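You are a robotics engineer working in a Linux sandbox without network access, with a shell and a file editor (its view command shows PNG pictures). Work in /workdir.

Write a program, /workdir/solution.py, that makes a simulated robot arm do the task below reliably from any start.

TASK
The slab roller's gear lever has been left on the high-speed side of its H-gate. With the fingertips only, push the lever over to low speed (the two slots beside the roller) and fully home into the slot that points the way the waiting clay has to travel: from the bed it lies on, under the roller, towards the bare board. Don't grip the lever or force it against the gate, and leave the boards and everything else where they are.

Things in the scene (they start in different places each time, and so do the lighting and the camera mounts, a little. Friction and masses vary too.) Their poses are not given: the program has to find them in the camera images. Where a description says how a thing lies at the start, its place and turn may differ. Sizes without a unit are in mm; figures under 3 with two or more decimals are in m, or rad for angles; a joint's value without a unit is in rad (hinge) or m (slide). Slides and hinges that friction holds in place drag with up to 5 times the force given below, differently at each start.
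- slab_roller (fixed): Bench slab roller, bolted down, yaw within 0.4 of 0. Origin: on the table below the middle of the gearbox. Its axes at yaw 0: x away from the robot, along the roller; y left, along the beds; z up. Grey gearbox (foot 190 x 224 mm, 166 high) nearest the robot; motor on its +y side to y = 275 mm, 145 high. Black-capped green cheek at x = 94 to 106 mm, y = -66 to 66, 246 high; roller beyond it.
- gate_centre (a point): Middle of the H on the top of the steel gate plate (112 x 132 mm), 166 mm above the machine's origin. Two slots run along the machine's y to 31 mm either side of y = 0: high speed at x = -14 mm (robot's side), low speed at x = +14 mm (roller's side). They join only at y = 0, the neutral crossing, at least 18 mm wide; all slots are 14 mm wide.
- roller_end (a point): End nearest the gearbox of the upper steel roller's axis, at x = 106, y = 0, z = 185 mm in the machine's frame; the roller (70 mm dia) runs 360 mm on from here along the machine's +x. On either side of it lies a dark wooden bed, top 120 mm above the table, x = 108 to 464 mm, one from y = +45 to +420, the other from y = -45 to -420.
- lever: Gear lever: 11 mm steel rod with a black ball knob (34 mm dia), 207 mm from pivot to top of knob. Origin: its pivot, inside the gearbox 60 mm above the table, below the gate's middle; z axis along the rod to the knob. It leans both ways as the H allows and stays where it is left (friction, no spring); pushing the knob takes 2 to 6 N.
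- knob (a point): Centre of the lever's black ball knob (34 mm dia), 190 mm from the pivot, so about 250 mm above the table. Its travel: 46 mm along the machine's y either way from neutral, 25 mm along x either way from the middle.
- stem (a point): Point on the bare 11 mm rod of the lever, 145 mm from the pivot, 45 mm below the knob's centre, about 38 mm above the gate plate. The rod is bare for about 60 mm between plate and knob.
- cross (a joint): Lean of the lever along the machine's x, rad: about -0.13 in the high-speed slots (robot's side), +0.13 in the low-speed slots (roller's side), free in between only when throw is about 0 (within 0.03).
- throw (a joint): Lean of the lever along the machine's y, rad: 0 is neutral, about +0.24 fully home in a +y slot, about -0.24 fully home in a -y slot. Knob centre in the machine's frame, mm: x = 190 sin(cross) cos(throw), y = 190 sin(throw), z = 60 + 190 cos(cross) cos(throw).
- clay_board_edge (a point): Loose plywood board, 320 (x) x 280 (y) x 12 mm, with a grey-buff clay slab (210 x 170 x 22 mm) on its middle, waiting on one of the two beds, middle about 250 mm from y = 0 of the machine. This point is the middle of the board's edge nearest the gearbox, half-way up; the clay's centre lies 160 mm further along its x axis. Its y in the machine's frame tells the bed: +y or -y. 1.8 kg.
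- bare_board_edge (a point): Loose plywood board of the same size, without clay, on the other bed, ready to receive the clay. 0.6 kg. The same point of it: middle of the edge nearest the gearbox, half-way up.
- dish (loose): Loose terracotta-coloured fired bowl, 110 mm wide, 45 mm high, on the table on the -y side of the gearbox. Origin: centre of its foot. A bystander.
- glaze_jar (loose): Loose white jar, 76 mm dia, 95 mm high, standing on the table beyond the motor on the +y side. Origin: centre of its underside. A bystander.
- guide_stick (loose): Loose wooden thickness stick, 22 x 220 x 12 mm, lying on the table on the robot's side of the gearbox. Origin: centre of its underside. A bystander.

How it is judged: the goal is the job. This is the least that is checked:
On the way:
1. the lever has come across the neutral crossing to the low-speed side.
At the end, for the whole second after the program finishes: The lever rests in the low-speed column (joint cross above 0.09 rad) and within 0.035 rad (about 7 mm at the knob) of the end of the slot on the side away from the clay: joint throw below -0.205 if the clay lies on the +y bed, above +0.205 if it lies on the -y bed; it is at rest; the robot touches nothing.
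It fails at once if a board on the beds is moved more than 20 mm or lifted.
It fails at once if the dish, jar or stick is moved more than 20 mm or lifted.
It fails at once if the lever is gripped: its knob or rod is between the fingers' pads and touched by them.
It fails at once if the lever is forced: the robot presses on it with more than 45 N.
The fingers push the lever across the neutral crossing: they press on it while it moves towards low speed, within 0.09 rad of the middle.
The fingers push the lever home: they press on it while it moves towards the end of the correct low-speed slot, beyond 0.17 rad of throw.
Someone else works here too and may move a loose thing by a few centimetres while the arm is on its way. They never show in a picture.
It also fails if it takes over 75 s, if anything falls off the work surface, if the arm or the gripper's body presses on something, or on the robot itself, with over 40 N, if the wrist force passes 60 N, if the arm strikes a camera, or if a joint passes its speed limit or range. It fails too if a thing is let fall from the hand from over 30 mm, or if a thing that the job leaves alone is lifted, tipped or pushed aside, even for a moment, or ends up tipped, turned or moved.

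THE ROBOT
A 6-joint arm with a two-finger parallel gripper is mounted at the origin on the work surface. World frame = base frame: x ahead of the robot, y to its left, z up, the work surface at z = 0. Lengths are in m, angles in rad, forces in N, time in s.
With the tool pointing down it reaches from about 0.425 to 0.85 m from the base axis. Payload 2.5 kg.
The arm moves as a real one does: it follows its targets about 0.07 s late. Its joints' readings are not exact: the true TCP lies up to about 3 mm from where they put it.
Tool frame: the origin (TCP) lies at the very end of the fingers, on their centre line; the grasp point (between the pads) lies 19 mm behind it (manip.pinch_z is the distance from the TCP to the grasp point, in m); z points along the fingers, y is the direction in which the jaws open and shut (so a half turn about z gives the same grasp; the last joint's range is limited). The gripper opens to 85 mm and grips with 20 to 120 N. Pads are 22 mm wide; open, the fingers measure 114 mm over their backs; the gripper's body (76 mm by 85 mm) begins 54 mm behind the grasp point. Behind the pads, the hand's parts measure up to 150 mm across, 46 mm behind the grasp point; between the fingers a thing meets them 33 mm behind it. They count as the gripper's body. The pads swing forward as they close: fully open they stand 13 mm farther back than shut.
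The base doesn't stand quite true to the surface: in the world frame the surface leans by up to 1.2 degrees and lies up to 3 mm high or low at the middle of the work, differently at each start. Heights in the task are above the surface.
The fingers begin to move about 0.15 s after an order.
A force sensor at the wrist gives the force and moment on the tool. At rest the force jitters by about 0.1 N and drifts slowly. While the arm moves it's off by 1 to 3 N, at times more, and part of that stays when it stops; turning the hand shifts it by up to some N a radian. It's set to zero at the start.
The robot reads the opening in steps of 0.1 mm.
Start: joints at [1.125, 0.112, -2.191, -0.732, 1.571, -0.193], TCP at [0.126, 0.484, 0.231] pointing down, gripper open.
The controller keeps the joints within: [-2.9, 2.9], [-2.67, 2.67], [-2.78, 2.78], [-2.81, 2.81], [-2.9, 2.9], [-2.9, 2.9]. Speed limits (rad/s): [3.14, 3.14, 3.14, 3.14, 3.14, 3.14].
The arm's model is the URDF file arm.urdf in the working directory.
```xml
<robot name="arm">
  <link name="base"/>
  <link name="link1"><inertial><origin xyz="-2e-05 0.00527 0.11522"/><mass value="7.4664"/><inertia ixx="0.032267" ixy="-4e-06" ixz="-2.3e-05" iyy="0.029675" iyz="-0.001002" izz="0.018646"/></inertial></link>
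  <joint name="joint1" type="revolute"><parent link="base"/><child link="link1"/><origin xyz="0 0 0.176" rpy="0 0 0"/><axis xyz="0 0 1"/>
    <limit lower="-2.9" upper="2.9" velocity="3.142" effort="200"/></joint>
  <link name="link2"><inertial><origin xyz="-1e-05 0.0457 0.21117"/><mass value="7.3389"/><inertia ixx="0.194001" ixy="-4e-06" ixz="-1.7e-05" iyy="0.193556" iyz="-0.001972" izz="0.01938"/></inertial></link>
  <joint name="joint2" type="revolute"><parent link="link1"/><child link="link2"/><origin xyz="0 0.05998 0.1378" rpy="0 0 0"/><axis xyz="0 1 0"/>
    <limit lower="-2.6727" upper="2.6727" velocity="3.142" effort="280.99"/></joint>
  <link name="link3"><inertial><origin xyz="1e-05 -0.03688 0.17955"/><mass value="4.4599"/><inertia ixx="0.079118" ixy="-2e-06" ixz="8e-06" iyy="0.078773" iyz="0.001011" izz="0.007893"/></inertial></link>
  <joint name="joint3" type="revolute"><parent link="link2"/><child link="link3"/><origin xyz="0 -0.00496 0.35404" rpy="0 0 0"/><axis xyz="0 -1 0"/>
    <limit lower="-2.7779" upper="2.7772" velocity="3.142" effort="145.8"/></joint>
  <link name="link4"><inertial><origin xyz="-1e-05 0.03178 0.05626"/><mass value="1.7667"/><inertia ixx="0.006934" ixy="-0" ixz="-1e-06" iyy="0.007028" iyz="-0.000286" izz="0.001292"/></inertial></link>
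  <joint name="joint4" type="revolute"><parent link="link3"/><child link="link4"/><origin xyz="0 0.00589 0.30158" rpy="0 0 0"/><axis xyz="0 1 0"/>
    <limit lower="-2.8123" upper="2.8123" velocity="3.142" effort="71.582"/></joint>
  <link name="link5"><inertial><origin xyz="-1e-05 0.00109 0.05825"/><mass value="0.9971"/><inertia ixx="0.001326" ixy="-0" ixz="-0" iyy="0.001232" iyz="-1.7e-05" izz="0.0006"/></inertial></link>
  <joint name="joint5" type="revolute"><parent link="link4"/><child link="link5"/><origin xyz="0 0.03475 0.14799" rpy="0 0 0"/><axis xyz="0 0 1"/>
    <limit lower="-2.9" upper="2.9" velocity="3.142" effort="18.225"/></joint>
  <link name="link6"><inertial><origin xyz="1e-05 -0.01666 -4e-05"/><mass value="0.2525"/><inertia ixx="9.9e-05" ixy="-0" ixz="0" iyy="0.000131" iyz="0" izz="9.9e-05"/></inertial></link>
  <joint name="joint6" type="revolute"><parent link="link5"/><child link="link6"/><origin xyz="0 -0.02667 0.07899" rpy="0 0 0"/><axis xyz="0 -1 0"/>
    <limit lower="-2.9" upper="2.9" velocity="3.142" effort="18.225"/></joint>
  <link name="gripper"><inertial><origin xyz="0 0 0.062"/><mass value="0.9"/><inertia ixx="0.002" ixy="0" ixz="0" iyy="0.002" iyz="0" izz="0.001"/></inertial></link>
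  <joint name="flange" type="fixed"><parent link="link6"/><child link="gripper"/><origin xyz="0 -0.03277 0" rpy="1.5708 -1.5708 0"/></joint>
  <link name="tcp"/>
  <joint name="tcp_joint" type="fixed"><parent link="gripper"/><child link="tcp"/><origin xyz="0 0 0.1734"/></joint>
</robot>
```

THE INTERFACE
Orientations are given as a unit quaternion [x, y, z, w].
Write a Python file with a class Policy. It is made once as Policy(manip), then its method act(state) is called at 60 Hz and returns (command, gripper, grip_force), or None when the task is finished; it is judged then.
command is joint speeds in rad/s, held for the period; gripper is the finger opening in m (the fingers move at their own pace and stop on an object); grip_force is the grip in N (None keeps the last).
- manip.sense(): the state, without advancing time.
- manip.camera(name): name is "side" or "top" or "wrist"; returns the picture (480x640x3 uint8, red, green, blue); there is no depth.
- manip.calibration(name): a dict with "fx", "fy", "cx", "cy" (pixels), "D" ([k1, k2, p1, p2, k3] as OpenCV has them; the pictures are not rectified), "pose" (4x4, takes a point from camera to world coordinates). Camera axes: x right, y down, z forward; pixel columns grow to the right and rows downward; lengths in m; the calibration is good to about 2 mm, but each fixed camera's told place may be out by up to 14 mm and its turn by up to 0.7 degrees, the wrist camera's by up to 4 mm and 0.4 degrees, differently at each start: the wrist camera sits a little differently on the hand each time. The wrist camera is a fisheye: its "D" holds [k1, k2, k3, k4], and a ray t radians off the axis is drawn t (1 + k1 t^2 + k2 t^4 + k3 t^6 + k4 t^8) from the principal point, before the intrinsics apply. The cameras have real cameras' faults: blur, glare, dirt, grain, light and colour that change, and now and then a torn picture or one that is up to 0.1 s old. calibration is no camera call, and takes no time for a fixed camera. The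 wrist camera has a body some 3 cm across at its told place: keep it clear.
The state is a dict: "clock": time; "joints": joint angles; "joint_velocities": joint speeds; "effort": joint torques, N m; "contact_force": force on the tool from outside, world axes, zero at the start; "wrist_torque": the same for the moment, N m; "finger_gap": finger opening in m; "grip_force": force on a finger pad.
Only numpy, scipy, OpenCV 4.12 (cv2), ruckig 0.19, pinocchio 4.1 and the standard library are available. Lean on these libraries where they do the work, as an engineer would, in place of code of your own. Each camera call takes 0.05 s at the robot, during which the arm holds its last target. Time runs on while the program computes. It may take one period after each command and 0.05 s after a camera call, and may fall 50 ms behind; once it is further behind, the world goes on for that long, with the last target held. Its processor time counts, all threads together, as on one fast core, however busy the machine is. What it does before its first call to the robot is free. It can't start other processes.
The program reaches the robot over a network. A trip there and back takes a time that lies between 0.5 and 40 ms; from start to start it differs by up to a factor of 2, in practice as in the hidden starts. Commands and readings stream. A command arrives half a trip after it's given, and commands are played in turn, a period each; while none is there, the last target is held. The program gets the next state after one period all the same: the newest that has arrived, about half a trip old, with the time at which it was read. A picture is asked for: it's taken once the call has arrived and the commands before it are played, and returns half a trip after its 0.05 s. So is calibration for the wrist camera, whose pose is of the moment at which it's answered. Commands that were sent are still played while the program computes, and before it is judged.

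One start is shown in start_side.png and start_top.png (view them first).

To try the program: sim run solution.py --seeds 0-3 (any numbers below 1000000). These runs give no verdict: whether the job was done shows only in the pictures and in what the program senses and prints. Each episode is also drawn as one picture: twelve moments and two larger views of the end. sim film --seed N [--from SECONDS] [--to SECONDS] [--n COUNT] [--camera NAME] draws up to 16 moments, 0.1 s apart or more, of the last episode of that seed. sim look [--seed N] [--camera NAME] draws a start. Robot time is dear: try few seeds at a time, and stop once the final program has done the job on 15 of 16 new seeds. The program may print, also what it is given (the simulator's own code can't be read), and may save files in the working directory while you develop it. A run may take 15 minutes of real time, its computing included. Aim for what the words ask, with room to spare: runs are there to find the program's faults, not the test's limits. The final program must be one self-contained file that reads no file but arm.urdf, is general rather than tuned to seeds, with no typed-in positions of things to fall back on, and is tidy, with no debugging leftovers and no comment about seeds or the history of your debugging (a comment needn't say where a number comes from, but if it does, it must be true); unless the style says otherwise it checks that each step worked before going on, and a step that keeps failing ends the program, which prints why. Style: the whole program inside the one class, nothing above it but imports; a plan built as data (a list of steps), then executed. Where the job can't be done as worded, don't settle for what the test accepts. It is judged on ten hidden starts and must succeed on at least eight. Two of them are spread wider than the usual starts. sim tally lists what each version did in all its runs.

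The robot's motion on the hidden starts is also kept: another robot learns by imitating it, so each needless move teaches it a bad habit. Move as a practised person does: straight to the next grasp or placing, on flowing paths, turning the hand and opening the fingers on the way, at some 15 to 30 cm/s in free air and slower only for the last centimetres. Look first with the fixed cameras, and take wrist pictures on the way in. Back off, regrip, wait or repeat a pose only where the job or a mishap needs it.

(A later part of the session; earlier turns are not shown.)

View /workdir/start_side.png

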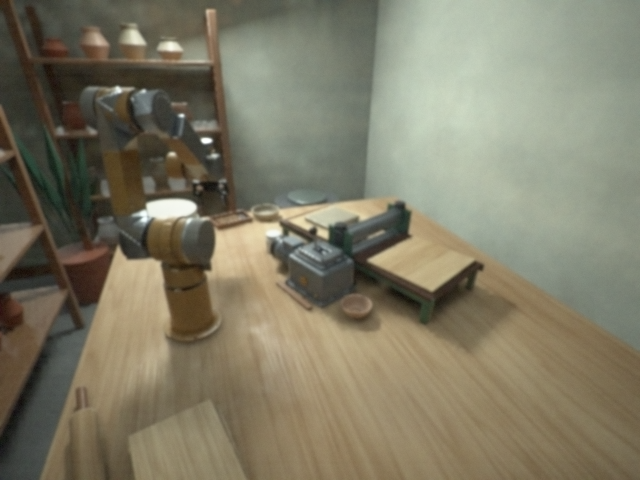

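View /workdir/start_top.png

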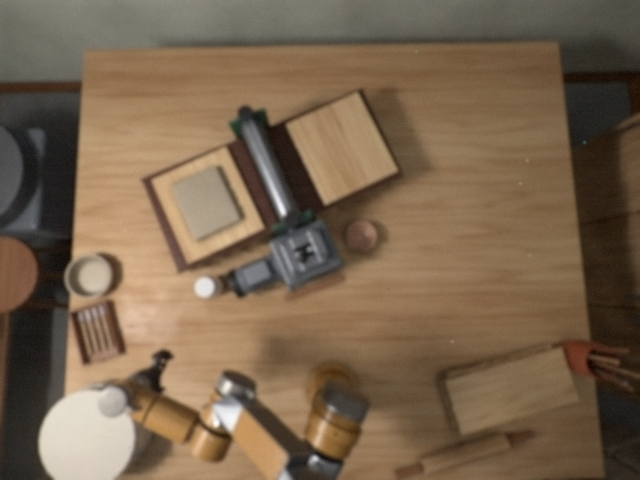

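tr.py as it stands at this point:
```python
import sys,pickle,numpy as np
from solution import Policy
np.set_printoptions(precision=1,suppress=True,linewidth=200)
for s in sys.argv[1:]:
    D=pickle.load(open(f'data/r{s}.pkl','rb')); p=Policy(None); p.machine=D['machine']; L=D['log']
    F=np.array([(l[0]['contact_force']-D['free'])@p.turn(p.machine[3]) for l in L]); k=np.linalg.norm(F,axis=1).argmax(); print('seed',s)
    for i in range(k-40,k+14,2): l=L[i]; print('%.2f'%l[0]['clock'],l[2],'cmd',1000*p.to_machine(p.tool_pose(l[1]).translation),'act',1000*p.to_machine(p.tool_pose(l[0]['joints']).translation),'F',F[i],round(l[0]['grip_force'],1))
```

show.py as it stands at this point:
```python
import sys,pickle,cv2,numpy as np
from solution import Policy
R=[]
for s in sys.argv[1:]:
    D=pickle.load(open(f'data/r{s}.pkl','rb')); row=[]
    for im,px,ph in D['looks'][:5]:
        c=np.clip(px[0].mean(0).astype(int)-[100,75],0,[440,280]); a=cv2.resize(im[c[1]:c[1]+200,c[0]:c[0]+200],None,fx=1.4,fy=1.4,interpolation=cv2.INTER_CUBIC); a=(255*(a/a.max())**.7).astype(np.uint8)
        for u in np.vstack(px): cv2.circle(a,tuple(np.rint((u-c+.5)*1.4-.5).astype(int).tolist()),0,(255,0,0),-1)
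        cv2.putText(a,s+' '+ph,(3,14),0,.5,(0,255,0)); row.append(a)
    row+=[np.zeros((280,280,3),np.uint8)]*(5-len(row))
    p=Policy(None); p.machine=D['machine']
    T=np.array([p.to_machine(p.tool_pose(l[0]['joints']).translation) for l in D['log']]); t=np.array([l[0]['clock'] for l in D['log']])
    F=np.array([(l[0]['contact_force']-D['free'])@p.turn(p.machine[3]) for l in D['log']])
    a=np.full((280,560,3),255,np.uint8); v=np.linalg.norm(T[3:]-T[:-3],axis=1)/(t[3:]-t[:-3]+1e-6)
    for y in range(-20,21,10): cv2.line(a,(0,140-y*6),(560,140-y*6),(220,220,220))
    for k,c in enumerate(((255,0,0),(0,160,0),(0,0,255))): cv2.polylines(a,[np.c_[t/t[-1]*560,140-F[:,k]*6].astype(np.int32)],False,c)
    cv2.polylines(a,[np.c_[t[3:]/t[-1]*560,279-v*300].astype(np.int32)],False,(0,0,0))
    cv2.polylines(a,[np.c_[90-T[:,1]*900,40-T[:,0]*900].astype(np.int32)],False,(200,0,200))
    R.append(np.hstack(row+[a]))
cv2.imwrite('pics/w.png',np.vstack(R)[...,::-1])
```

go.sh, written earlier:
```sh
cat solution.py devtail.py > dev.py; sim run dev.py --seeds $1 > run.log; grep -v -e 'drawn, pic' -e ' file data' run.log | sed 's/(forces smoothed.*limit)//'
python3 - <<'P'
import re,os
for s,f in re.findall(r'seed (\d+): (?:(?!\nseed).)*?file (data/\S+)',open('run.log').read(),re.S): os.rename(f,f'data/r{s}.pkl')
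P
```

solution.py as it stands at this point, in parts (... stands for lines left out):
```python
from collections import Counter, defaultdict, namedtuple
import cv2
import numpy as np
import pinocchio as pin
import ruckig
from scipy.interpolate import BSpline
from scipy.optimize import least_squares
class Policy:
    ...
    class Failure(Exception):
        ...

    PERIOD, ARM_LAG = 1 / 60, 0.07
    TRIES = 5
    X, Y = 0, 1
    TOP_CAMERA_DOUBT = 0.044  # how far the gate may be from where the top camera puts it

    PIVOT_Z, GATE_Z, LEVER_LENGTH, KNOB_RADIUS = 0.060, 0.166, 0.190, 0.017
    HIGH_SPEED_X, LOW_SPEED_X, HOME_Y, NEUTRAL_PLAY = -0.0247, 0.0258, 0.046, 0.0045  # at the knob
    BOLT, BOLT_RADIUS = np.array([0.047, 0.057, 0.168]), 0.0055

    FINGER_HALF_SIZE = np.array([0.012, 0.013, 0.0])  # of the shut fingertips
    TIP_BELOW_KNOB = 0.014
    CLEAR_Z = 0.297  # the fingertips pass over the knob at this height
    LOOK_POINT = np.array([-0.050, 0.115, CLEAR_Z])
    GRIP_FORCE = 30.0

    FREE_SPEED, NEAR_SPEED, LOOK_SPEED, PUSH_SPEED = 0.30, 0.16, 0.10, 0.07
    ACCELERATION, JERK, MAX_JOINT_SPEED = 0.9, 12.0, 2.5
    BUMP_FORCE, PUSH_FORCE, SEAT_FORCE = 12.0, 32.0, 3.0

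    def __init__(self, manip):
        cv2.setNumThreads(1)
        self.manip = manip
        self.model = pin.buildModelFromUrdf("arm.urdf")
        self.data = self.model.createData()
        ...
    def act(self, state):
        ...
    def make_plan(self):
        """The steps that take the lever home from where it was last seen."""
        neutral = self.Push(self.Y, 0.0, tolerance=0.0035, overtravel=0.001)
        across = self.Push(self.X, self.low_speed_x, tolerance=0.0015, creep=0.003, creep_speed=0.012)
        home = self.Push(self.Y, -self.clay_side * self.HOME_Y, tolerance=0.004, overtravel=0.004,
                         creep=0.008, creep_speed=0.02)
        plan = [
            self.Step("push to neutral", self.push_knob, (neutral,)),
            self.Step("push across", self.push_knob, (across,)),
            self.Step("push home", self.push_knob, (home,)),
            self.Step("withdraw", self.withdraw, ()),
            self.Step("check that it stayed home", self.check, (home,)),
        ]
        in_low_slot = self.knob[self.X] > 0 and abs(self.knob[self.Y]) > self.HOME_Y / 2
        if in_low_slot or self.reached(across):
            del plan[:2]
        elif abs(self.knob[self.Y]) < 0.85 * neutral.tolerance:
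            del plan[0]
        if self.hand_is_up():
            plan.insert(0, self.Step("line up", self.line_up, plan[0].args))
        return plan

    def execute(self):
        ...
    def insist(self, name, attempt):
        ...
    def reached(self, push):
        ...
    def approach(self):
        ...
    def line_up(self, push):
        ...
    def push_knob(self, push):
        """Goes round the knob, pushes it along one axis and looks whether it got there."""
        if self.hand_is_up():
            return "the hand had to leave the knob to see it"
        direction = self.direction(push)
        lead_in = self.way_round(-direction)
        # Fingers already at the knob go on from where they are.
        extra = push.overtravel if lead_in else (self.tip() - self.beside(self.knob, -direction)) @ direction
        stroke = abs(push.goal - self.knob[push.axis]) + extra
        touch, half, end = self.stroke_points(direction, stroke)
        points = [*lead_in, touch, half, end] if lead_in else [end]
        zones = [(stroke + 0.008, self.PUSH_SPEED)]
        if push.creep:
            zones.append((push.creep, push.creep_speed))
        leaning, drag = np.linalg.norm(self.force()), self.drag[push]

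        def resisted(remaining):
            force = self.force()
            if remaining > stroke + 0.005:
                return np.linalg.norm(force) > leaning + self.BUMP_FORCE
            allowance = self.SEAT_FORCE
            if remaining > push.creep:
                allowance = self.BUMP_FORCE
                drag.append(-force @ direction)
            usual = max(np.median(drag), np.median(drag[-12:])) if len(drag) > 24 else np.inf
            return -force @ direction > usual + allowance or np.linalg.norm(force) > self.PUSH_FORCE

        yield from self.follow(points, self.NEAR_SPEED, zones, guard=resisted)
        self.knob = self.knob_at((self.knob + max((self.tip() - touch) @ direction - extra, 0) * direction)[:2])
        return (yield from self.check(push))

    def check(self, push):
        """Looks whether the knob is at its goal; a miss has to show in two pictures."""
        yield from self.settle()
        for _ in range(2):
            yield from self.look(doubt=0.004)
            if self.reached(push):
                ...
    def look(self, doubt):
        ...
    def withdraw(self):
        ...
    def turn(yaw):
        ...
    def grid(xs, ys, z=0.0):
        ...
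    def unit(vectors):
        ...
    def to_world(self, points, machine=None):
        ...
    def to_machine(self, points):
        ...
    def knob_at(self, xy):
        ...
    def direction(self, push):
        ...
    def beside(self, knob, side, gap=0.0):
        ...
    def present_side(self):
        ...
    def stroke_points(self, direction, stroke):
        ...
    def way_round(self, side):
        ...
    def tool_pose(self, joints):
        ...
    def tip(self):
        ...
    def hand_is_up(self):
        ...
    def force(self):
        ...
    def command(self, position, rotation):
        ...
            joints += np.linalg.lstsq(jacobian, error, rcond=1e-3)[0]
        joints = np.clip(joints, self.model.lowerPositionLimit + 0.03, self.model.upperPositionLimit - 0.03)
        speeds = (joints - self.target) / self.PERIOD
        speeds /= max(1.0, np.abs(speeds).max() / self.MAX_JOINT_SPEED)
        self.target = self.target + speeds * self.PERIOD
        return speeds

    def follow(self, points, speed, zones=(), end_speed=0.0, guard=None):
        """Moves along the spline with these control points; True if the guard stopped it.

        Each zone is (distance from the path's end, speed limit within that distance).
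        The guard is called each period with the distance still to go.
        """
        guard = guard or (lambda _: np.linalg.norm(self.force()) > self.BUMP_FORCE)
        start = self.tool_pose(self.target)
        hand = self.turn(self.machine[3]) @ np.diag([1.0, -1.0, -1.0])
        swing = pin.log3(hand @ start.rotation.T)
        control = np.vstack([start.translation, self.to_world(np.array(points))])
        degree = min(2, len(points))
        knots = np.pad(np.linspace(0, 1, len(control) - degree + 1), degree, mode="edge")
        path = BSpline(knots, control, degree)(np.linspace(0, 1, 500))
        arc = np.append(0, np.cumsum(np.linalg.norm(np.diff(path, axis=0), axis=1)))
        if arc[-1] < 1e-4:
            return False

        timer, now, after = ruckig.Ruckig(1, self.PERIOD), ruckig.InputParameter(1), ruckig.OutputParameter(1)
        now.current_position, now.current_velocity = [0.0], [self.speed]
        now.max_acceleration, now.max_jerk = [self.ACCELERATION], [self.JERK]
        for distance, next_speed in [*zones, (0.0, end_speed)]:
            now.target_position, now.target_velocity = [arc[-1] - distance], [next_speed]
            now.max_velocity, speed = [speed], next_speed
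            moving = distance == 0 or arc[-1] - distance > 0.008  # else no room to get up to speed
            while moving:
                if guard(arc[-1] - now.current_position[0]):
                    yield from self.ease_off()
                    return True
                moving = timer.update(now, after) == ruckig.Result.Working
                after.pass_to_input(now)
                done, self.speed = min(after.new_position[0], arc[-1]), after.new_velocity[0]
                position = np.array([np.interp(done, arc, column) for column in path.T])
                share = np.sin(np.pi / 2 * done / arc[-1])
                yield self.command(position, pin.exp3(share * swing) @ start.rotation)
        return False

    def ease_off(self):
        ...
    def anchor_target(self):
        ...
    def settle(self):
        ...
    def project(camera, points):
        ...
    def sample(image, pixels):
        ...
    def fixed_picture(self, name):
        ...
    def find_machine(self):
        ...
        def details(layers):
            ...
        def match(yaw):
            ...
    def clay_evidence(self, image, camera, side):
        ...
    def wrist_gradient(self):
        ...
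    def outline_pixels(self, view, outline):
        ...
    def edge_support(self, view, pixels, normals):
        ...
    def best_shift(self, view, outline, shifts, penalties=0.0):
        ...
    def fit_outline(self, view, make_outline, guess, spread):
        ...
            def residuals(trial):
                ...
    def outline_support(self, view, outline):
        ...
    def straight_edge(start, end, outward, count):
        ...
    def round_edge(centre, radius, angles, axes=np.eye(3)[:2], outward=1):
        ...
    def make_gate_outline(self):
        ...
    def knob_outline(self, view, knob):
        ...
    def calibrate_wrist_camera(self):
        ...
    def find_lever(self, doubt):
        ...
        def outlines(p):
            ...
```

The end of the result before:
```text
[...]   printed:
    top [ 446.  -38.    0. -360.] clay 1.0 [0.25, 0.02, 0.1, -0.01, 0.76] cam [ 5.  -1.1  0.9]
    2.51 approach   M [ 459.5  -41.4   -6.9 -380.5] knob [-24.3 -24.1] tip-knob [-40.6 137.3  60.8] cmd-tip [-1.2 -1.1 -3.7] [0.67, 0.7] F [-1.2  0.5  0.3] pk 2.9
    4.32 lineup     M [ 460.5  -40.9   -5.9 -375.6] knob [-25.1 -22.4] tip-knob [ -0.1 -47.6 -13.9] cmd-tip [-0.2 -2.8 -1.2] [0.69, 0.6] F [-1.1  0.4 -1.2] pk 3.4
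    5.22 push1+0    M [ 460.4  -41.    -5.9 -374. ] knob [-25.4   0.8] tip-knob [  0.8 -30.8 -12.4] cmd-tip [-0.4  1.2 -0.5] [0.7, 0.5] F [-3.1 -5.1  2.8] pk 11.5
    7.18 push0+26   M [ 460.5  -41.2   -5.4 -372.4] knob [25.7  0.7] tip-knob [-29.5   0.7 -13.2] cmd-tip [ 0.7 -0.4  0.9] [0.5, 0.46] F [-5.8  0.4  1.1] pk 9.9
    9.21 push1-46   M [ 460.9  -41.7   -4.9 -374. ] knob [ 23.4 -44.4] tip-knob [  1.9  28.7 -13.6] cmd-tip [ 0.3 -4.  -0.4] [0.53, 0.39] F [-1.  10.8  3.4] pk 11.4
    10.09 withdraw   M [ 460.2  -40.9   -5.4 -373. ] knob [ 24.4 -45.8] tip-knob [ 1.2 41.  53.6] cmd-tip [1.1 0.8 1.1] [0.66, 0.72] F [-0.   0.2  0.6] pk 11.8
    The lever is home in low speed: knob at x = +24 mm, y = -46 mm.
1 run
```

```bash
cd /workdir; python3 tr.py 5 | tail -25
```

```text
7.70 push1-46 cmd [ 27.1  23.1 232.8] act [ 26.5  31.5 232.3] F [-0.  -0.7 -0.4] 0.0
7.73 push1-46 cmd [ 27.1  20.8 232.8] act [ 26.3  30.1 231.8] F [1.4 5.8 1.3] 2.8
7.77 push1-46 cmd [ 27.1  18.5 232.9] act [ 26.3  29.1 232. ] F [ 1.9  7.4 -0.7] 3.0
7.80 push1-46 cmd [ 27.1  16.1 232.9] act [ 26.3  26.8 232.1] F [0.5 6.  1.3] 3.0
7.83 push1-46 cmd [ 27.1  13.8 232.9] act [ 26.4  24.5 232.2] F [-0.7  5.9  1.4] 3.1
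7.87 push1-46 cmd [ 27.1  11.5 232.9] act [ 26.4  22.2 232.3] F [0.1 5.8 1.1] 3.0
7.90 push1-46 cmd [ 27.1   9.1 232.8] act [ 26.4  19.9 232.4] F [0.3 6.4 1.2] 3.0
7.93 push1-46 cmd [ 27.1   6.8 232.7] act [ 26.4  17.5 232.5] F [0.2 5.8 0.9] 3.0
7.97 push1-46 cmd [ 27.1   4.5 232.6] act [ 26.4  15.2 232.5] F [0.1 6.4 1.2] 2.9
8.00 push1-46 cmd [ 27.1   2.1 232.5] act [ 26.4  12.9 232.5] F [-0.2  6.1  0.9] 2.9
8.03 push1-46 cmd [ 27.1  -0.2 232.3] act [ 26.4  10.5 232.4] F [-0.9  6.3  1.5] 2.9
8.07 push1-46 cmd [ 27.1  -2.5 232.1] act [ 26.4   8.2 232.4] F [-0.9  5.7  2.2] 2.9
8.10 push1-46 cmd [ 27.1  -4.8 231.9] act [ 26.4   5.9 232.3] F [-1.8  5.8  2.2] 2.8
8.13 push1-46 cmd [ 27.1  -7.2 231.7] act [ 26.4   3.7 232.1] F [-1.3  6.3  2.4] 3.3
8.17 push1-46 cmd [ 27.1  -9.4 231.5] act [ 26.4   2.  232.1] F [-0.3  8.8  1.4] 4.7
8.20 push1-46 cmd [ 27.1 -11.1 231.4] act [ 26.3   0.5 232.1] F [ 1.6 12.1 -0.7] 6.0
8.23 push1-46 cmd [ 27.1 -12.2 231.3] act [ 26.3  -1.1 232. ] F [ 4.2 14.8 -2.3] 7.2
8.27 push1-46 cmd [ 27.1 -12.9 231.2] act [ 26.3  -2.7 232. ] F [ 6.6 17.1 -4.3] 8.2
8.30 push1-46 cmd [ 26.4  -3.6 231.9] act [ 26.4  -4.6 231.8] F [ 8.6 17.2 -5.3] 8.2
8.33 push1-46 cmd [ 26.4  -3.6 231.9] act [ 26.5  -6.7 231.6] F [ 7.9 13.9 -4.6] 7.0
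8.37 push1-46 cmd [ 26.4  -3.6 231.9] act [ 26.6  -8.2 231.3] F [ 7.3  9.6 -4.2] 5.7
8.58 push1-46 cmd [ 26.4  -3.7 231.9] act [ 25.9  -4.5 231.2] F [ 0.2  0.3 -0.5] 0.0
8.62 push1-46 cmd [ 26.4  -4.1 231.9] act [ 26.   -4.4 231.2] F [ 0.1  0.2 -0.6] 0.0
8.65 push1-46 cmd [ 26.5  -4.8 231.8] act [ 26.1  -4.4 231.1] F [ 0.2  0.1 -0.4] 0.0
8.68 push1-46 cmd [ 26.6  -5.5 231.7] act [ 26.1  -4.3 231.1] F [ 0.3  0.1 -0.6] 0.0
```

```bash
cd /workdir; cat > on.py <<'E'
import pickle,numpy as np
from solution import Policy
np.set_printoptions(precision=1,suppress=True,linewidth=200)
seen={0:(-24.2,26.4),1:(-23.1,25.2),2:(-24.4,25.4),3:(-26.6,26.1),4:(-23.5,26.4),5:(-23.6,25.6),6:(-22.4,29),7:(-25.3,26.5),8:(-24.5,26.3),9:(-23.4,26.1),10:(-25.5,27.3),11:(-25.4,25.7),12:(-24.5,26.4),101:(-25.7,26.5)}
for s,(a,b) in seen.items():
    D=pickle.load(open(f'data/r{s}.pkl','rb')); p=Policy(None); p.machine=D['machine']; L=[l for l in D['log'] if l[2].startswith('push0')]
    F=-np.array([(l[0]['contact_force']-D['free'])@p.turn(p.machine[3]) for l in L])[:,0]
    X=1000*np.array([p.to_machine(p.tool_pose(l[0]['joints']).translation) for l in L])[:,0]
    i=X.argmin(); k=i+np.argmax(np.minimum(F[i:-2],F[i+2:])>3)
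    print(s,'seen travel %.1f felt %.1f diff %.1f | reach seen %.1f'%(b-a,X[-1]-X[k],b-a-X[-1]+X[k],b-X[-1]),F[k-5:k+4],X[k-2:k+3]-X[k])
E
python3 on.py
```

```text
0 seen travel 50.6 felt 49.9 diff 0.7 | reach seen 31.1 [ 0.3  0.3 -0.1 -0.3 -0.   5.7  8.   8.5  8.5] [-2.1 -1.   0.   0.8  1.8]
1 seen travel 48.3 felt 47.3 diff 1.0 | reach seen 29.0 [0.9 0.7 1.3 0.3 0.2 8.2 7.3 8.1 6. ] [-3.7 -1.7  0.   1.9  3.8]
2 seen travel 49.8 felt 49.0 diff 0.8 | reach seen 29.2 [0.4 0.6 0.4 0.3 0.1 5.5 7.1 7.5 7.6] [-2.1 -1.   0.   0.8  1.7]
3 seen travel 52.7 felt 52.0 diff 0.7 | reach seen 29.1 [ 0.4  0.2 -0.4  0.2  0.6  3.   5.9  6.1  6.3] [-2.2 -1.1  0.   0.8  1.7]
4 seen travel 49.9 felt 49.5 diff 0.4 | reach seen 27.0 [-0.2  0.1 -0.5 -0.7 -0.8  7.7  7.1  8.1  8.4] [-1.8 -0.8  0.   0.7  1.5]
5 seen travel 49.2 felt 47.9 diff 1.3 | reach seen 28.9 [ 0.1  0.1 -0.  -0.1  0.   7.8  8.   8.5  8.7] [-1.9 -0.9  0.   0.8  1.7]
6 seen travel 51.4 felt 50.3 diff 1.1 | reach seen 31.5 [ 0.5  0.4 -0.2  0.1  0.3  7.8  5.6  5.9  6.1] [-2.2 -1.1  0.   1.   1.9]
7 seen travel 51.8 felt 50.7 diff 1.1 | reach seen 29.2 [ 0.   0.3  0.  -0.4 -0.2  8.5  7.5  8.5  9.4] [-2.  -0.9  0.   0.8  1.6]
8 seen travel 50.8 felt 50.3 diff 0.5 | reach seen 29.5 [-0.   0.2 -0.3  0.1 -0.3  6.   5.8  6.5  6.6] [-2.5 -1.2  0.   0.9  1.8]
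9 seen travel 49.5 felt 48.5 diff 1.0 | reach seen 30.5 [-0.1 -0.3 -0.3 -0.   3.   8.1  8.4  8.2  7.1] [-1.6 -0.6  0.   0.8  1.8]
10 seen travel 52.8 felt 51.4 diff 1.4 | reach seen 28.8 [0.9 0.8 0.9 0.6 0.1 7.1 6.1 6.2 6.6] [-2.1 -0.9  0.   0.7  1.5]
11 seen travel 51.1 felt 49.6 diff 1.5 | reach seen 29.3 [0.3 0.2 0.1 0.2 0.5 4.5 7.9 8.3 9. ] [-2.  -0.9  0.   0.8  1.6]
12 seen travel 50.9 felt 50.5 diff 0.4 | reach seen 29.7 [0.4 0.7 0.7 0.4 0.  7.1 6.9 7.9 9.1] [-2.5 -1.1  0.   0.8  1.5]
101 seen travel 52.2 felt 51.7 diff 0.5 | reach seen 29.9 [ 0.4  0.2  0.6  0.7 -0.2  6.4  8.   8.3  8.5] [-2.3 -1.   0.   0.7  1.5]
```

```bash
cd /workdir; python3 - <<'E'
s=open('solution.py').read()
def rep(a,b):
    global s
    assert s.count(a)==1,a; s=s.replace(a,b)
def between(a,b,new):
    global s
    i=s.index(a); j=s.index(b,i); s=s[:i]+new+s[j:]
rep('-0.0247, 0.0258','-0.0247, 0.0265')
rep('BUMP_FORCE, PUSH_FORCE, SEAT_FORCE = 12.0, 32.0, 3.0','TOUCH_FORCE, SEAT_FORCE, BUMP_FORCE, PUSH_FORCE = 2.5, 3.0, 12.0, 32.0')
between('        # Fingers already','        stroke = abs','''        extra = push.overtravel
        if not lead_in:  # fingers already at the knob go on from where they are
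            extra += (self.tip() - self.beside(self.knob, -direction)) @ direction
''')
between('        leaning, drag =','        self.knob = self.knob_at((self','''        leaning, drag = np.linalg.norm(self.force()), self.drag[push]
        felt, trim = [], np.zeros(3)

        def resisted(remaining):
            force = self.force()
            felt.append(-force @ direction)
            # The first touch tells where the knob is more exactly than the picture does.
            advance = (self.to_machine(self.tool_pose(self.state["joints"]).translation) - touch) @ direction
            if lead_in and not trim.any() and abs(advance) < 0.004:
                if felt[-1] > np.median(felt[-7:]) + self.TOUCH_FORCE:
                    trim[:] = (advance - self.TOUCH_DEPTH) * direction
            if remaining > stroke + 0.005:
                return np.linalg.norm(force) > leaning + self.BUMP_FORCE
            allowance = self.SEAT_FORCE
            if remaining > push.creep:
                allowance = self.BUMP_FORCE
                drag.append(felt[-1])
            usual = max(np.median(drag), np.median(drag[-12:])) if len(drag) > 24 else np.inf
            return felt[-1] > usual + allowance or np.linalg.norm(force) > self.PUSH_FORCE

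        yield from self.follow(points, self.NEAR_SPEED, zones, guard=resisted, trim=trim)
        travel = max((self.tip() - touch - trim) @ direction - extra, 0)
''')
rep('(self.knob + max((self.tip() - touch) @ direction - extra, 0) * direction)','(self.knob + travel * direction)')
rep('''    CLEAR_Z = ''','''    TOUCH_DEPTH = 0.0004  # how far past first contact the fingers are when it is felt
    CLEAR_Z = ''')
rep('end_speed=0.0, guard=None):','end_speed=0.0, guard=None, trim=(0.0, 0.0, 0.0)):')
rep('with the distance still to go.\n','with the distance still to go; it may alter `trim`, a shift\n        of the path that is blended in on the way.\n')
rep('''        for distance, next_speed in''','''        shift = np.zeros(3)
        for distance, next_speed in''')
rep('''                position = np.array([np.interp''','''                shift += 0.15 * (self.turn(self.machine[3]) @ trim - shift)
                position = shift + np.array([np.interp''')
open('solution.py','w').write(s)
E
python3 fuzz.py; for s in 4-6 101; do bash go.sh $s | cut -c1-200 | grep -v -e approach -e top; done;  python3 show.py 4 5 6 101
```

View /workdir/pics/w.png

```text
0 [-0.89 -0.7  -2.61 -0.76  1.57 -1.37] [ 1.12  0.74 -0.98 -0.15  1.57  1.06] 1.8225676810253917 0.0074235713542010195 6.633333333333315 10.433333333333431
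seed 4: ran (9.52 s, 0.12 s of it while the program computed)
  peaks : {'wrist_N': 12.71, 'joint_speed': 0.29}
  printed:
    3.67 lineup     M [ 499.2   12.8   -2.8 -330.1] knob [-23.5  -0.4] tip-knob [-47.8   0.6 -13.8] cmd-tip [ 1.9 -2.1 -1. ] [0.64, 0.68] F [-0.4  2.9 -1. ] pk 5.2
    5.21 push0+28   M [ 499.    11.9   -2.7 -327. ] knob [27.3  0.2] tip-knob [-27.4   0.7 -13.3] cmd-tip [ 0.3 -0.3  1.5] [0.49, 0.53] F [-4.3 -1.2  1.3] pk 9.7
       guard [-2.5 -9.7  5.7]
    7.24 push1+46   M [ 499.6   13.    -1.7 -330.1] knob [26.3 45.1] tip-knob [  1.9 -31.1 -14.9] cmd-tip [-0.2 -0.   0.3] [0.4, 0.45] F [-1.6 -7.6  5. ] pk 13.5
    8.12 withdraw   M [ 499.    12.8   -1.7 -327.6] knob [26.7 46.3] tip-knob [  1.  -47.6  52.6] cmd-tip [ 0.8 -0.4  2.1] [0.65, 0.77] F [ 0.4 -0.5 -0.1] pk 9.2
    The lever is home in low speed: knob at x = +27 mm, y = +46 mm.
seed 5: ran (11.07 s, 0.12 s of it while the program computed)
  peaks : {'wrist_N': 9.8, 'joint_speed': 0.41}
  printed:
    3.84 lineup     M [ 438.2  152.9   -2.1 -169.2] knob [-23.2 -24.8] tip-knob [ -1.9 -48.9 -15. ] cmd-tip [ 1.4 -2.2 -1. ] [0.73, 0.62] F [ 1.7 -0.9 -1.1] pk 4.3
    4.81 push1+0    M [ 438.   152.7   -1.7 -169.7] knob [-23.6  -0.3] tip-knob [  1.2 -30.4 -13.6] cmd-tip [-0.7  0.9  0.4] [0.73, 0.46] F [-2.3 -5.3  3.3] pk 12.3
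    6.78 push0+28   M [ 438.1  152.6   -1.9 -166.8] knob [27.  -0.3] tip-knob [-27.9   0.5 -12.9] cmd-tip [ 0.6 -0.5  1.3] [0.54, 0.56] F [-4.8  0.8  1. ] pk 10.4
    8.78 push1-46   M [ 438.7  152.5   -0.8 -167.8] knob [ 25.3 -46.1] tip-knob [  0.6  29.1 -14.8] cmd-tip [ 1.1 -2.8  0.6] [0.56, 0.33] F [-2.3  7.8  1.8] pk 8.3
    9.66 withdraw   M [ 437.8  153.    -1.4 -165.9] knob [ 26.2 -46.9] tip-knob [ 1.2 42.  53.8] cmd-tip [0.6 0.7 1.5] [0.72, 0.62] F [0.2 0.  0.8] pk 8.5
    The lever is home in low speed: knob at x = +26 mm, y = -47 mm.
seed 6: ran (9.07 s, 0.14 s of it while the program computed)
  peaks : {'wrist_N': 8.36, 'joint_speed': 0.28}
  printed:
    3.26 lineup     M [480.2 155.    3.2  76.1] knob [-22.4  -2.2] tip-knob [-47.7   0.3 -14.1] cmd-tip [ 0.7 -2.5 -1.9] [0.65, 0.67] F [ 1.  -1.9 -0.6] pk 4.0
    4.79 push0+28   M [480.6 154.4   4.   87.2] knob [28.2 -1.7] tip-knob [-31.1   0.5 -13. ] cmd-tip [-0.2 -0.4  0.4] [0.46, 0.57] F [-3.9  0.2 -3.1] pk 9.8
    6.78 push1-46   M [481.4 154.4   5.9  84.5] knob [ 26.5 -45.4] tip-knob [  1.2  29.5 -14.8] cmd-tip [-0.3 -2.9 -0.4] [0.5, 0.42] F [-2.3  6.8  3.8] pk 8.4
    7.67 withdraw   M [480.2 155.3   4.7  83.9] knob [ 26.9 -47.1] tip-knob [ 1.3 42.9 55.4] cmd-tip [0.3 0.3 0.7] [0.64, 0.7] F [0.2 0.2 0.5] pk 8.4
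    The lever is home in low speed: knob at x = +27 mm, y = -47 mm.
3 run
seed 101: ran (10.48 s, 0.12 s of it while the program computed)
  peaks : {'wrist_N': 10.93, 'joint_speed': 0.22}
  printed:
    3.54 lineup     M [556.2 -39.5  -1.   79.9] knob [-25.8  14.2] tip-knob [  1.3  49.7 -14.5] cmd-tip [-0.3 -2.8 -0.5] [0.7, 0.61] F [ 2.1 -0.7 -0.1] pk 3.5
    4.33 push1+0    M [556.3 -39.4   0.4  79. ] knob [-25.8   2.3] tip-knob [ -0.6  29.6 -14.1] cmd-tip [ 0.5 -2.2 -0.7] [0.76, 0.47] F [-3.5  5.9  2.1] pk 9.9
    6.30 push0+26   M [556.3 -40.3  -0.1  79.6] knob [25.6  2.7] tip-knob [-30.9   0.3 -11.4] cmd-tip [0.9 0.1 0.2] [0.56, 0.57] F [-5.  -1.8  1.7] pk 9.8
       guard [-1.9 -8.7  4.5]
    8.25 push1+46   M [555.3 -39.9  -2.7  76.1] knob [23.4 46.6] tip-knob [  3.  -30.6  -9.1] cmd-tip [ 0.3 -0.2 -0.3] [0.48, 0.53] F [ 1.6 -9.   1. ] pk 11.3
    9.09 withdraw   M [555.  -40.   -2.3  78.5] knob [24.2 47.1] tip-knob [  1.7 -44.9  53.3] cmd-tip [ 1.1 -2.5  0.8] [0.73, 0.83] F [-0.2  0.2 -0.3] pk 9.2
    The lever is home in low speed: knob at x = +24 mm, y = +47 mm.
1 run
```

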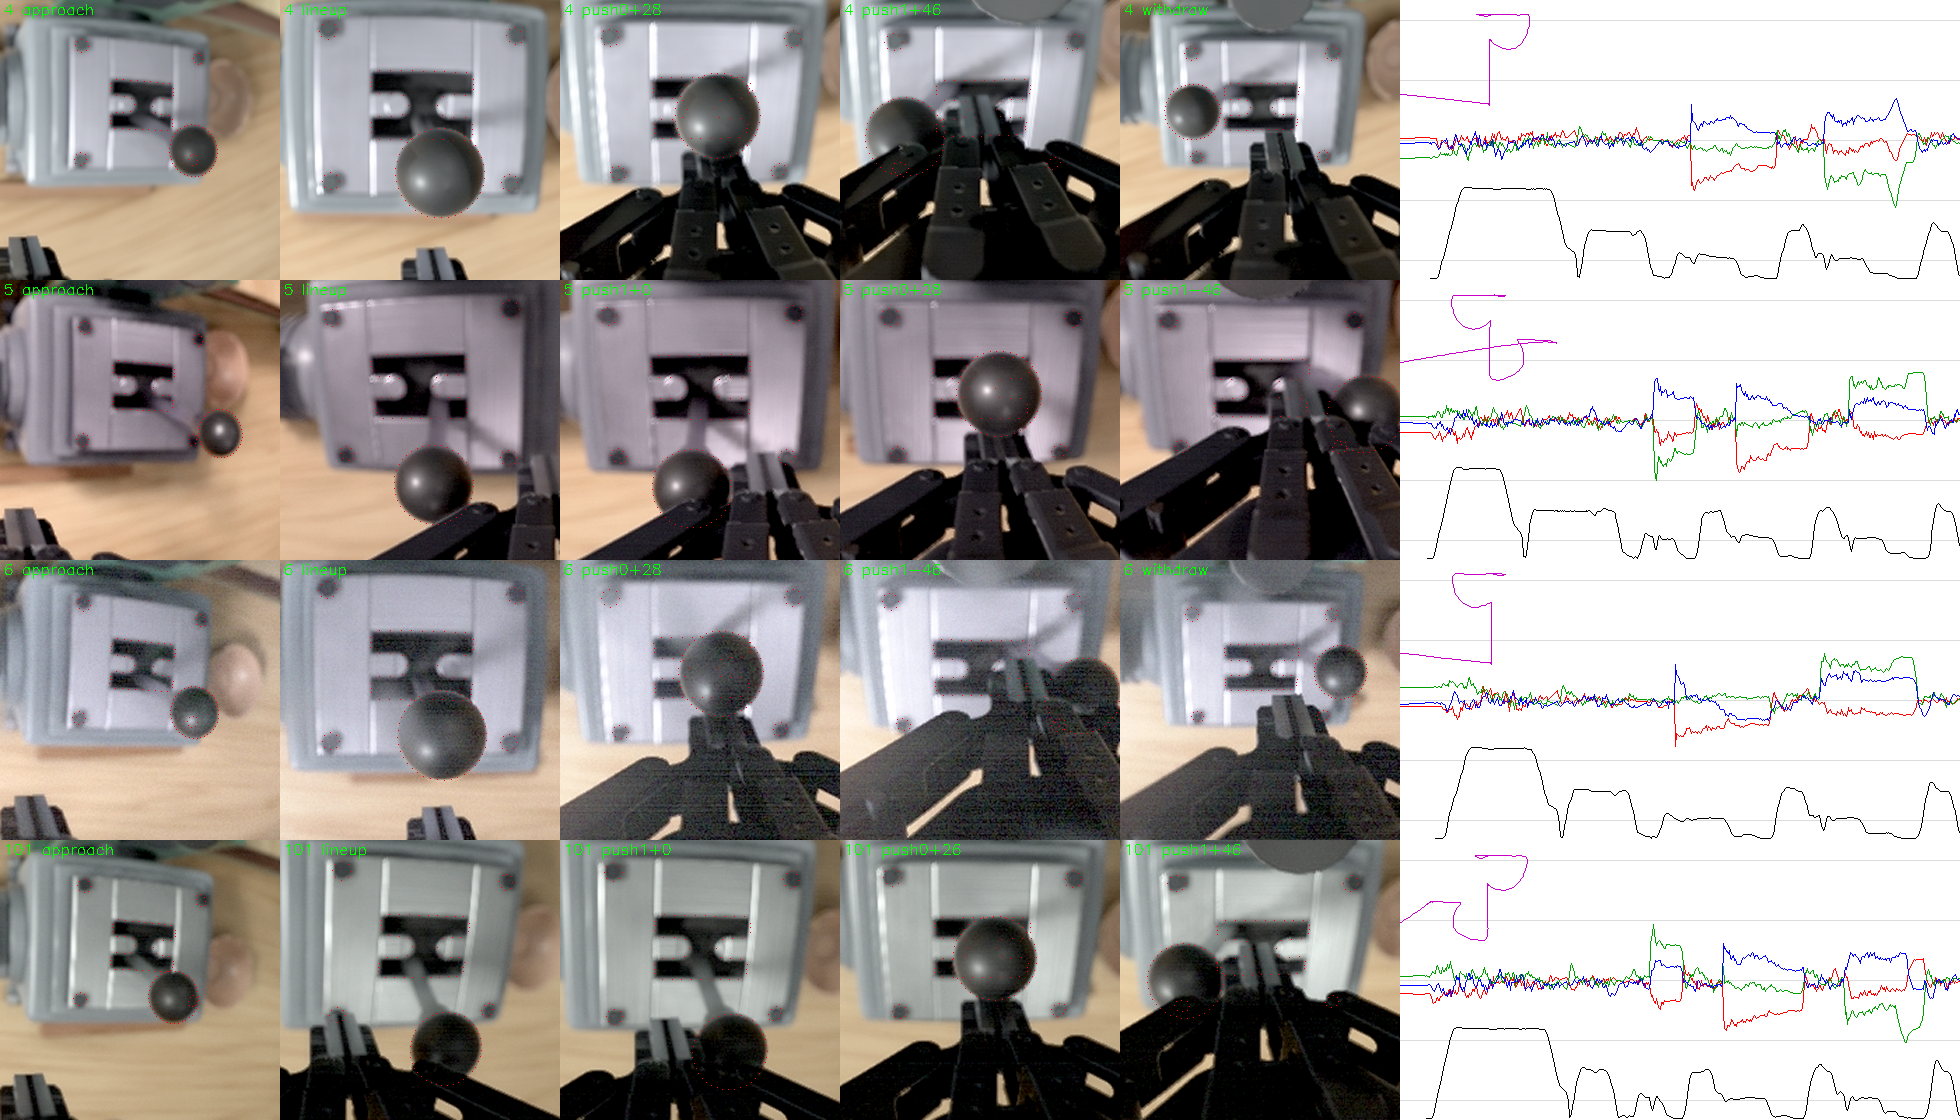

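```bash
cd /workdir; sed -i 's/tolerance=0.0035, overtravel=0.001)/tolerance=0.0035, overtravel=0.0017)/' solution.py; sim run solution.py --seeds 200-215 > final.log; grep -v -e drawn -e printed final.log | sed 's/(forces smoothed.*limit)//'; python3 - <<'E'
import re,cv2,numpy as np
O=[]
for s,f in re.findall(r'seed (\d+) drawn, picture: (\S+)',open('final.log').read()):
    a=cv2.imread(f); a=np.hstack([cv2.resize(a[840:1010,220:430],(290,235),interpolation=cv2.INTER_CUBIC),cv2.resize(a[710:1000,700:1110],(332,235))]); cv2.putText(a,s,(3,16),0,.6,(0,255,0),2); O.append(a)
print(len(O)); O+=[O[0]*0]*(-len(O)%3)
cv2.imwrite('pics/w.png',np.vstack([np.hstack(O[i:i+3]) for i in range(0,len(O),3)]))
E
sim tally | tail -3
```

View /workdir/pics/w.png

```text
seed 200: ran (10.31 s, 0.12 s of it while the program computed)
  peaks : {'wrist_N': 9.63, 'joint_speed': 0.31}
    The lever is home in low speed: knob at x = +24 mm, y = -47 mm.
seed 201: ran (11.08 s, 0.14 s of it while the program computed)
  peaks : {'wrist_N': 13.99, 'joint_speed': 0.29}
    The lever is home in low speed: knob at x = +24 mm, y = +46 mm.
seed 202: ran (11.12 s, 0.17 s of it while the program computed)
  peaks : {'wrist_N': 12.44, 'joint_speed': 0.22}
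    The lever is home in low speed: knob at x = +26 mm, y = +46 mm.
seed 203: ran (11.97 s, 0.14 s of it while the program computed)
  peaks : {'wrist_N': 9.29, 'joint_speed': 0.22}
    The lever is home in low speed: knob at x = +24 mm, y = -46 mm.
seed 204: ran (11.02 s, 0.12 s of it while the program computed)
  peaks : {'wrist_N': 8.5, 'joint_speed': 0.25}
    The lever is home in low speed: knob at x = +27 mm, y = -47 mm.
seed 205: ran (11.37 s, 0.12 s of it while the program computed)
  peaks : {'wrist_N': 13.25, 'joint_speed': 0.24}
    The lever is home in low speed: knob at x = +25 mm, y = -47 mm.
seed 206: ran (10.68 s, 0.11 s of it while the program computed)
  peaks : {'wrist_N': 10.86, 'joint_speed': 0.24}
    The lever is home in low speed: knob at x = +25 mm, y = +47 mm.
seed 207: ran (11.49 s, 0.12 s of it while the program computed)
  peaks : {'wrist_N': 14.19, 'joint_speed': 0.25}
    push across: the knob is 2 mm from its goal
    The lever is home in low speed: knob at x = +28 mm, y = -46 mm.
seed 208: ran (10.37 s, 0.12 s of it while the program computed)
  peaks : {'wrist_N': 10.93, 'joint_speed': 0.23}
    The lever is home in low speed: knob at x = +26 mm, y = +45 mm.
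seed 209: ran (11.19 s, 0.12 s of it while the program computed)
  peaks : {'wrist_N': 10.1, 'joint_speed': 0.23}
    The lever is home in low speed: knob at x = +26 mm, y = -46 mm.
seed 210: ran (10.49 s, 0.12 s of it while the program computed)
  peaks : {'wrist_N': 9.93, 'joint_speed': 0.24}
    The lever is home in low speed: knob at x = +25 mm, y = +46 mm.
seed 211: ran (11.07 s, 0.12 s of it while the program computed)
  peaks : {'wrist_N': 13.58, 'joint_speed': 0.25}
    The lever is home in low speed: knob at x = +26 mm, y = -47 mm.
seed 212: ran (11.16 s, 0.12 s of it while the program computed)
  peaks : {'wrist_N': 13.22, 'joint_speed': 0.23}
    push home: the knob is 9 mm from its goal
    The lever is home in low speed: knob at x = +25 mm, y = +46 mm.
seed 213: ran (10.56 s, 0.13 s of it while the program computed)
  peaks : {'wrist_N': 9.15, 'joint_speed': 0.25}
    The lever is home in low speed: knob at x = +25 mm, y = -46 mm.
seed 214: ran (10.07 s, 0.12 s of it while the program computed)
  peaks : {'wrist_N': 17.12, 'joint_speed': 0.4}
    The lever is home in low speed: knob at x = +26 mm, y = +45 mm.
seed 215: ran (9.73 s, 0.13 s of it while the program computed)
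  peaks : {'wrist_N': 11.67, 'joint_speed': 0.24}
    The lever is home in low speed: knob at x = +27 mm, y = -46 mm.
16 run
16
version 9, dev.py: 4 runs, on seeds 4-6,11; peak wrist force 18 N, highest fall 0 mm, largest shift of a thing to be left alone 0 mm
version 10, dev.py: 4 runs, on seeds 4-6,101; peak wrist force 13 N, highest fall 0 mm, largest shift of a thing to be left alone 0 mm
version 11, solution.py as it stands: 16 runs, on seeds 200-215; peak wrist force 17 N, highest fall 0 mm, largest shift of a thing to be left alone 0 mm
```

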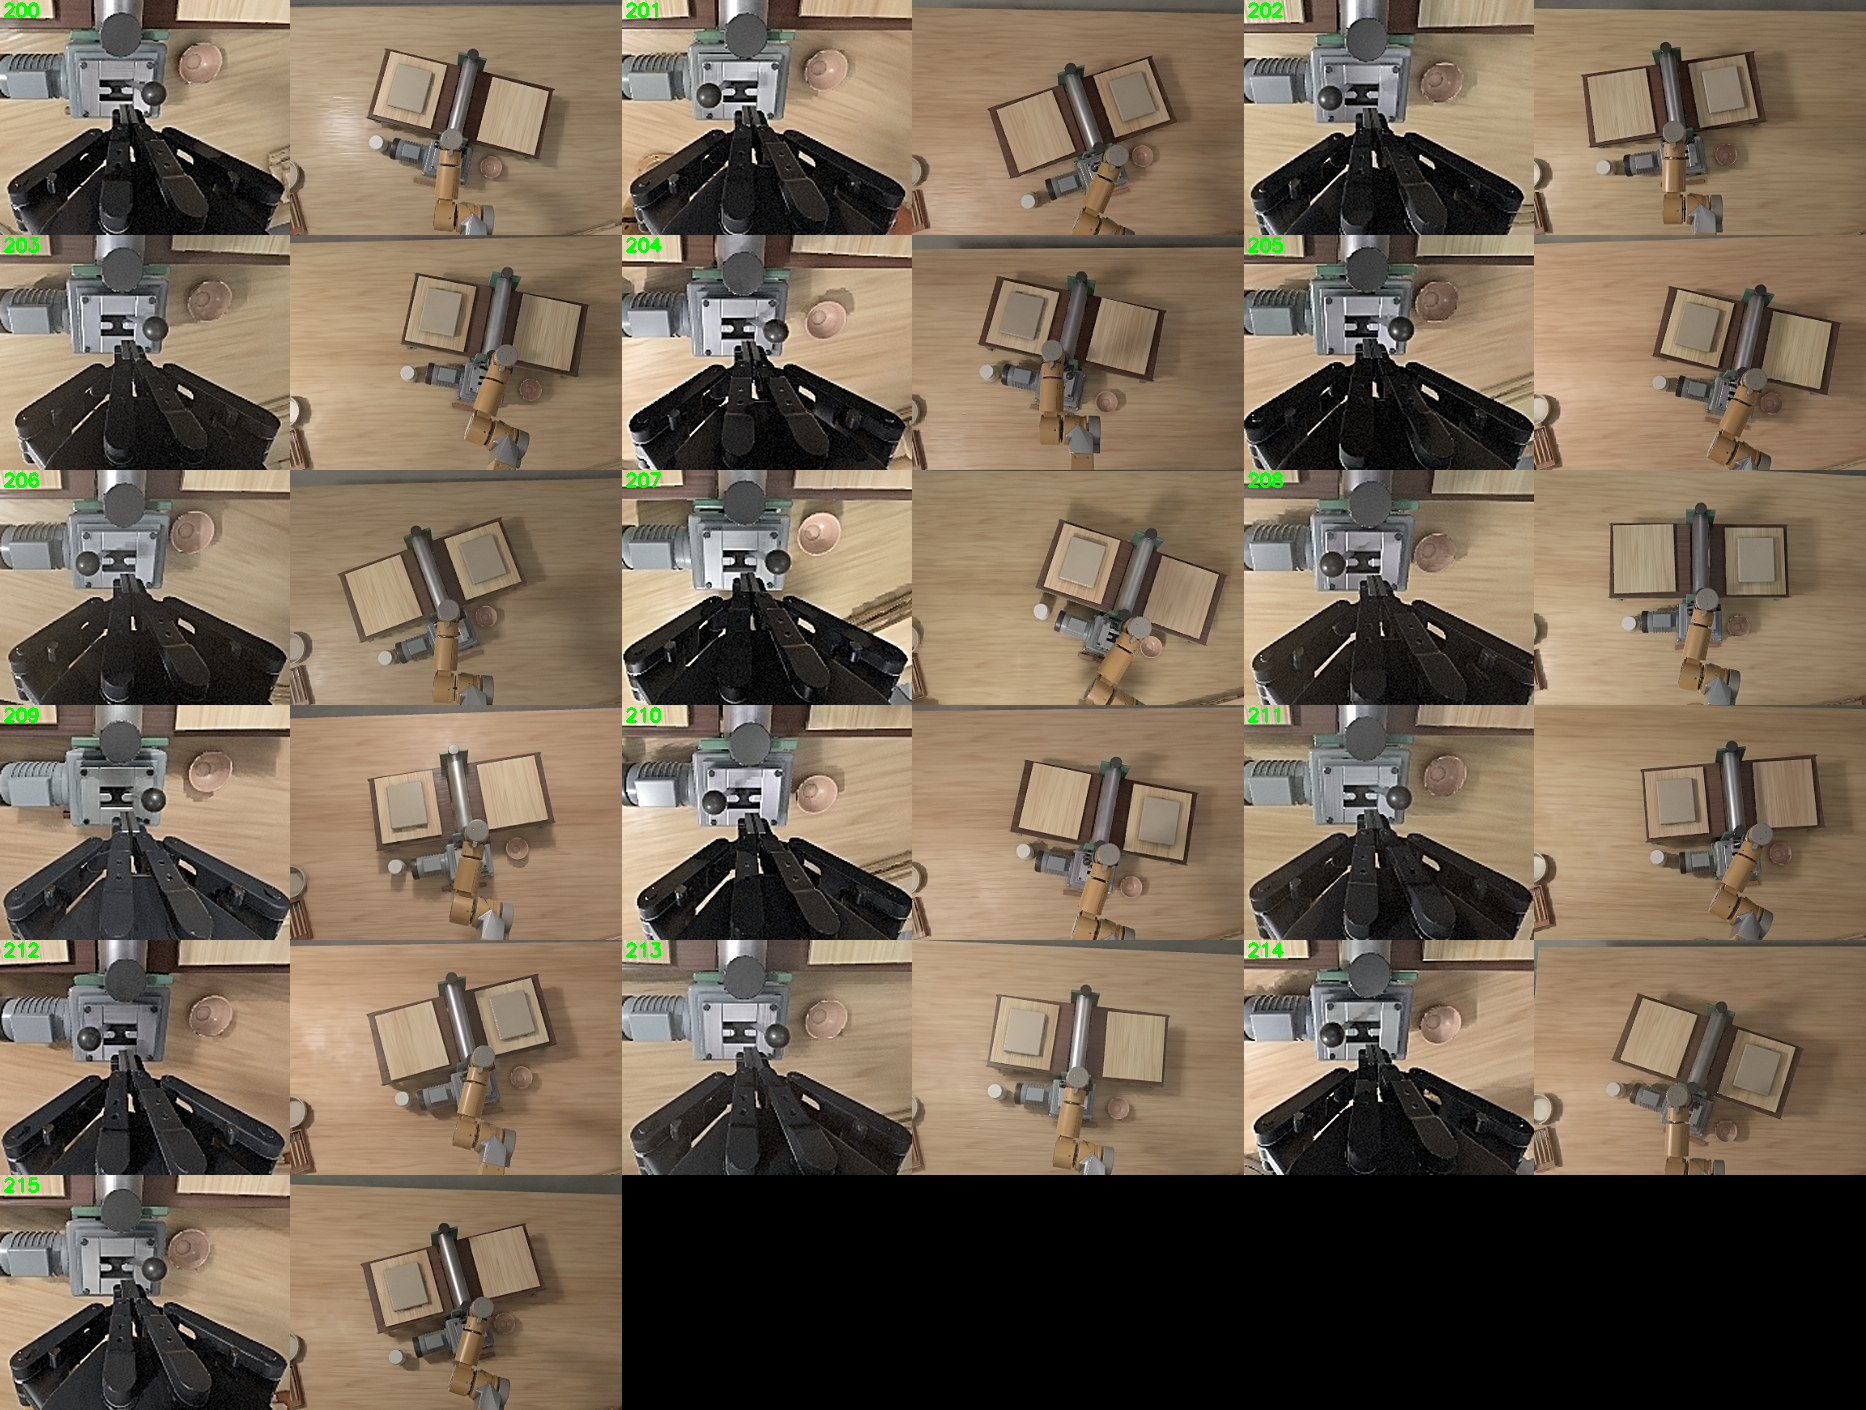

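```bash
cd /workdir; rm -rf data __pycache__ probe.py probe2.py probe.log top.py rect.py fing.py off.py off2.py off3.py off4.py on.py tr.py show.py fuzz.py dev.py devtail.py stresstail.py go.sh go2.sh run.log final.log; ls; grep -n -i -E 'seed|pickle|debug|open\(' solution.py; sim tally | tail -1
```

```text
arm.urdf
pics
solution.py
start_side.png
start_top.png
version 11, solution.py as it stands: 16 runs, on seeds 200-215; peak wrist force 17 N, highest fall 0 mm, largest shift of a thing to be left alone 0 mm
```

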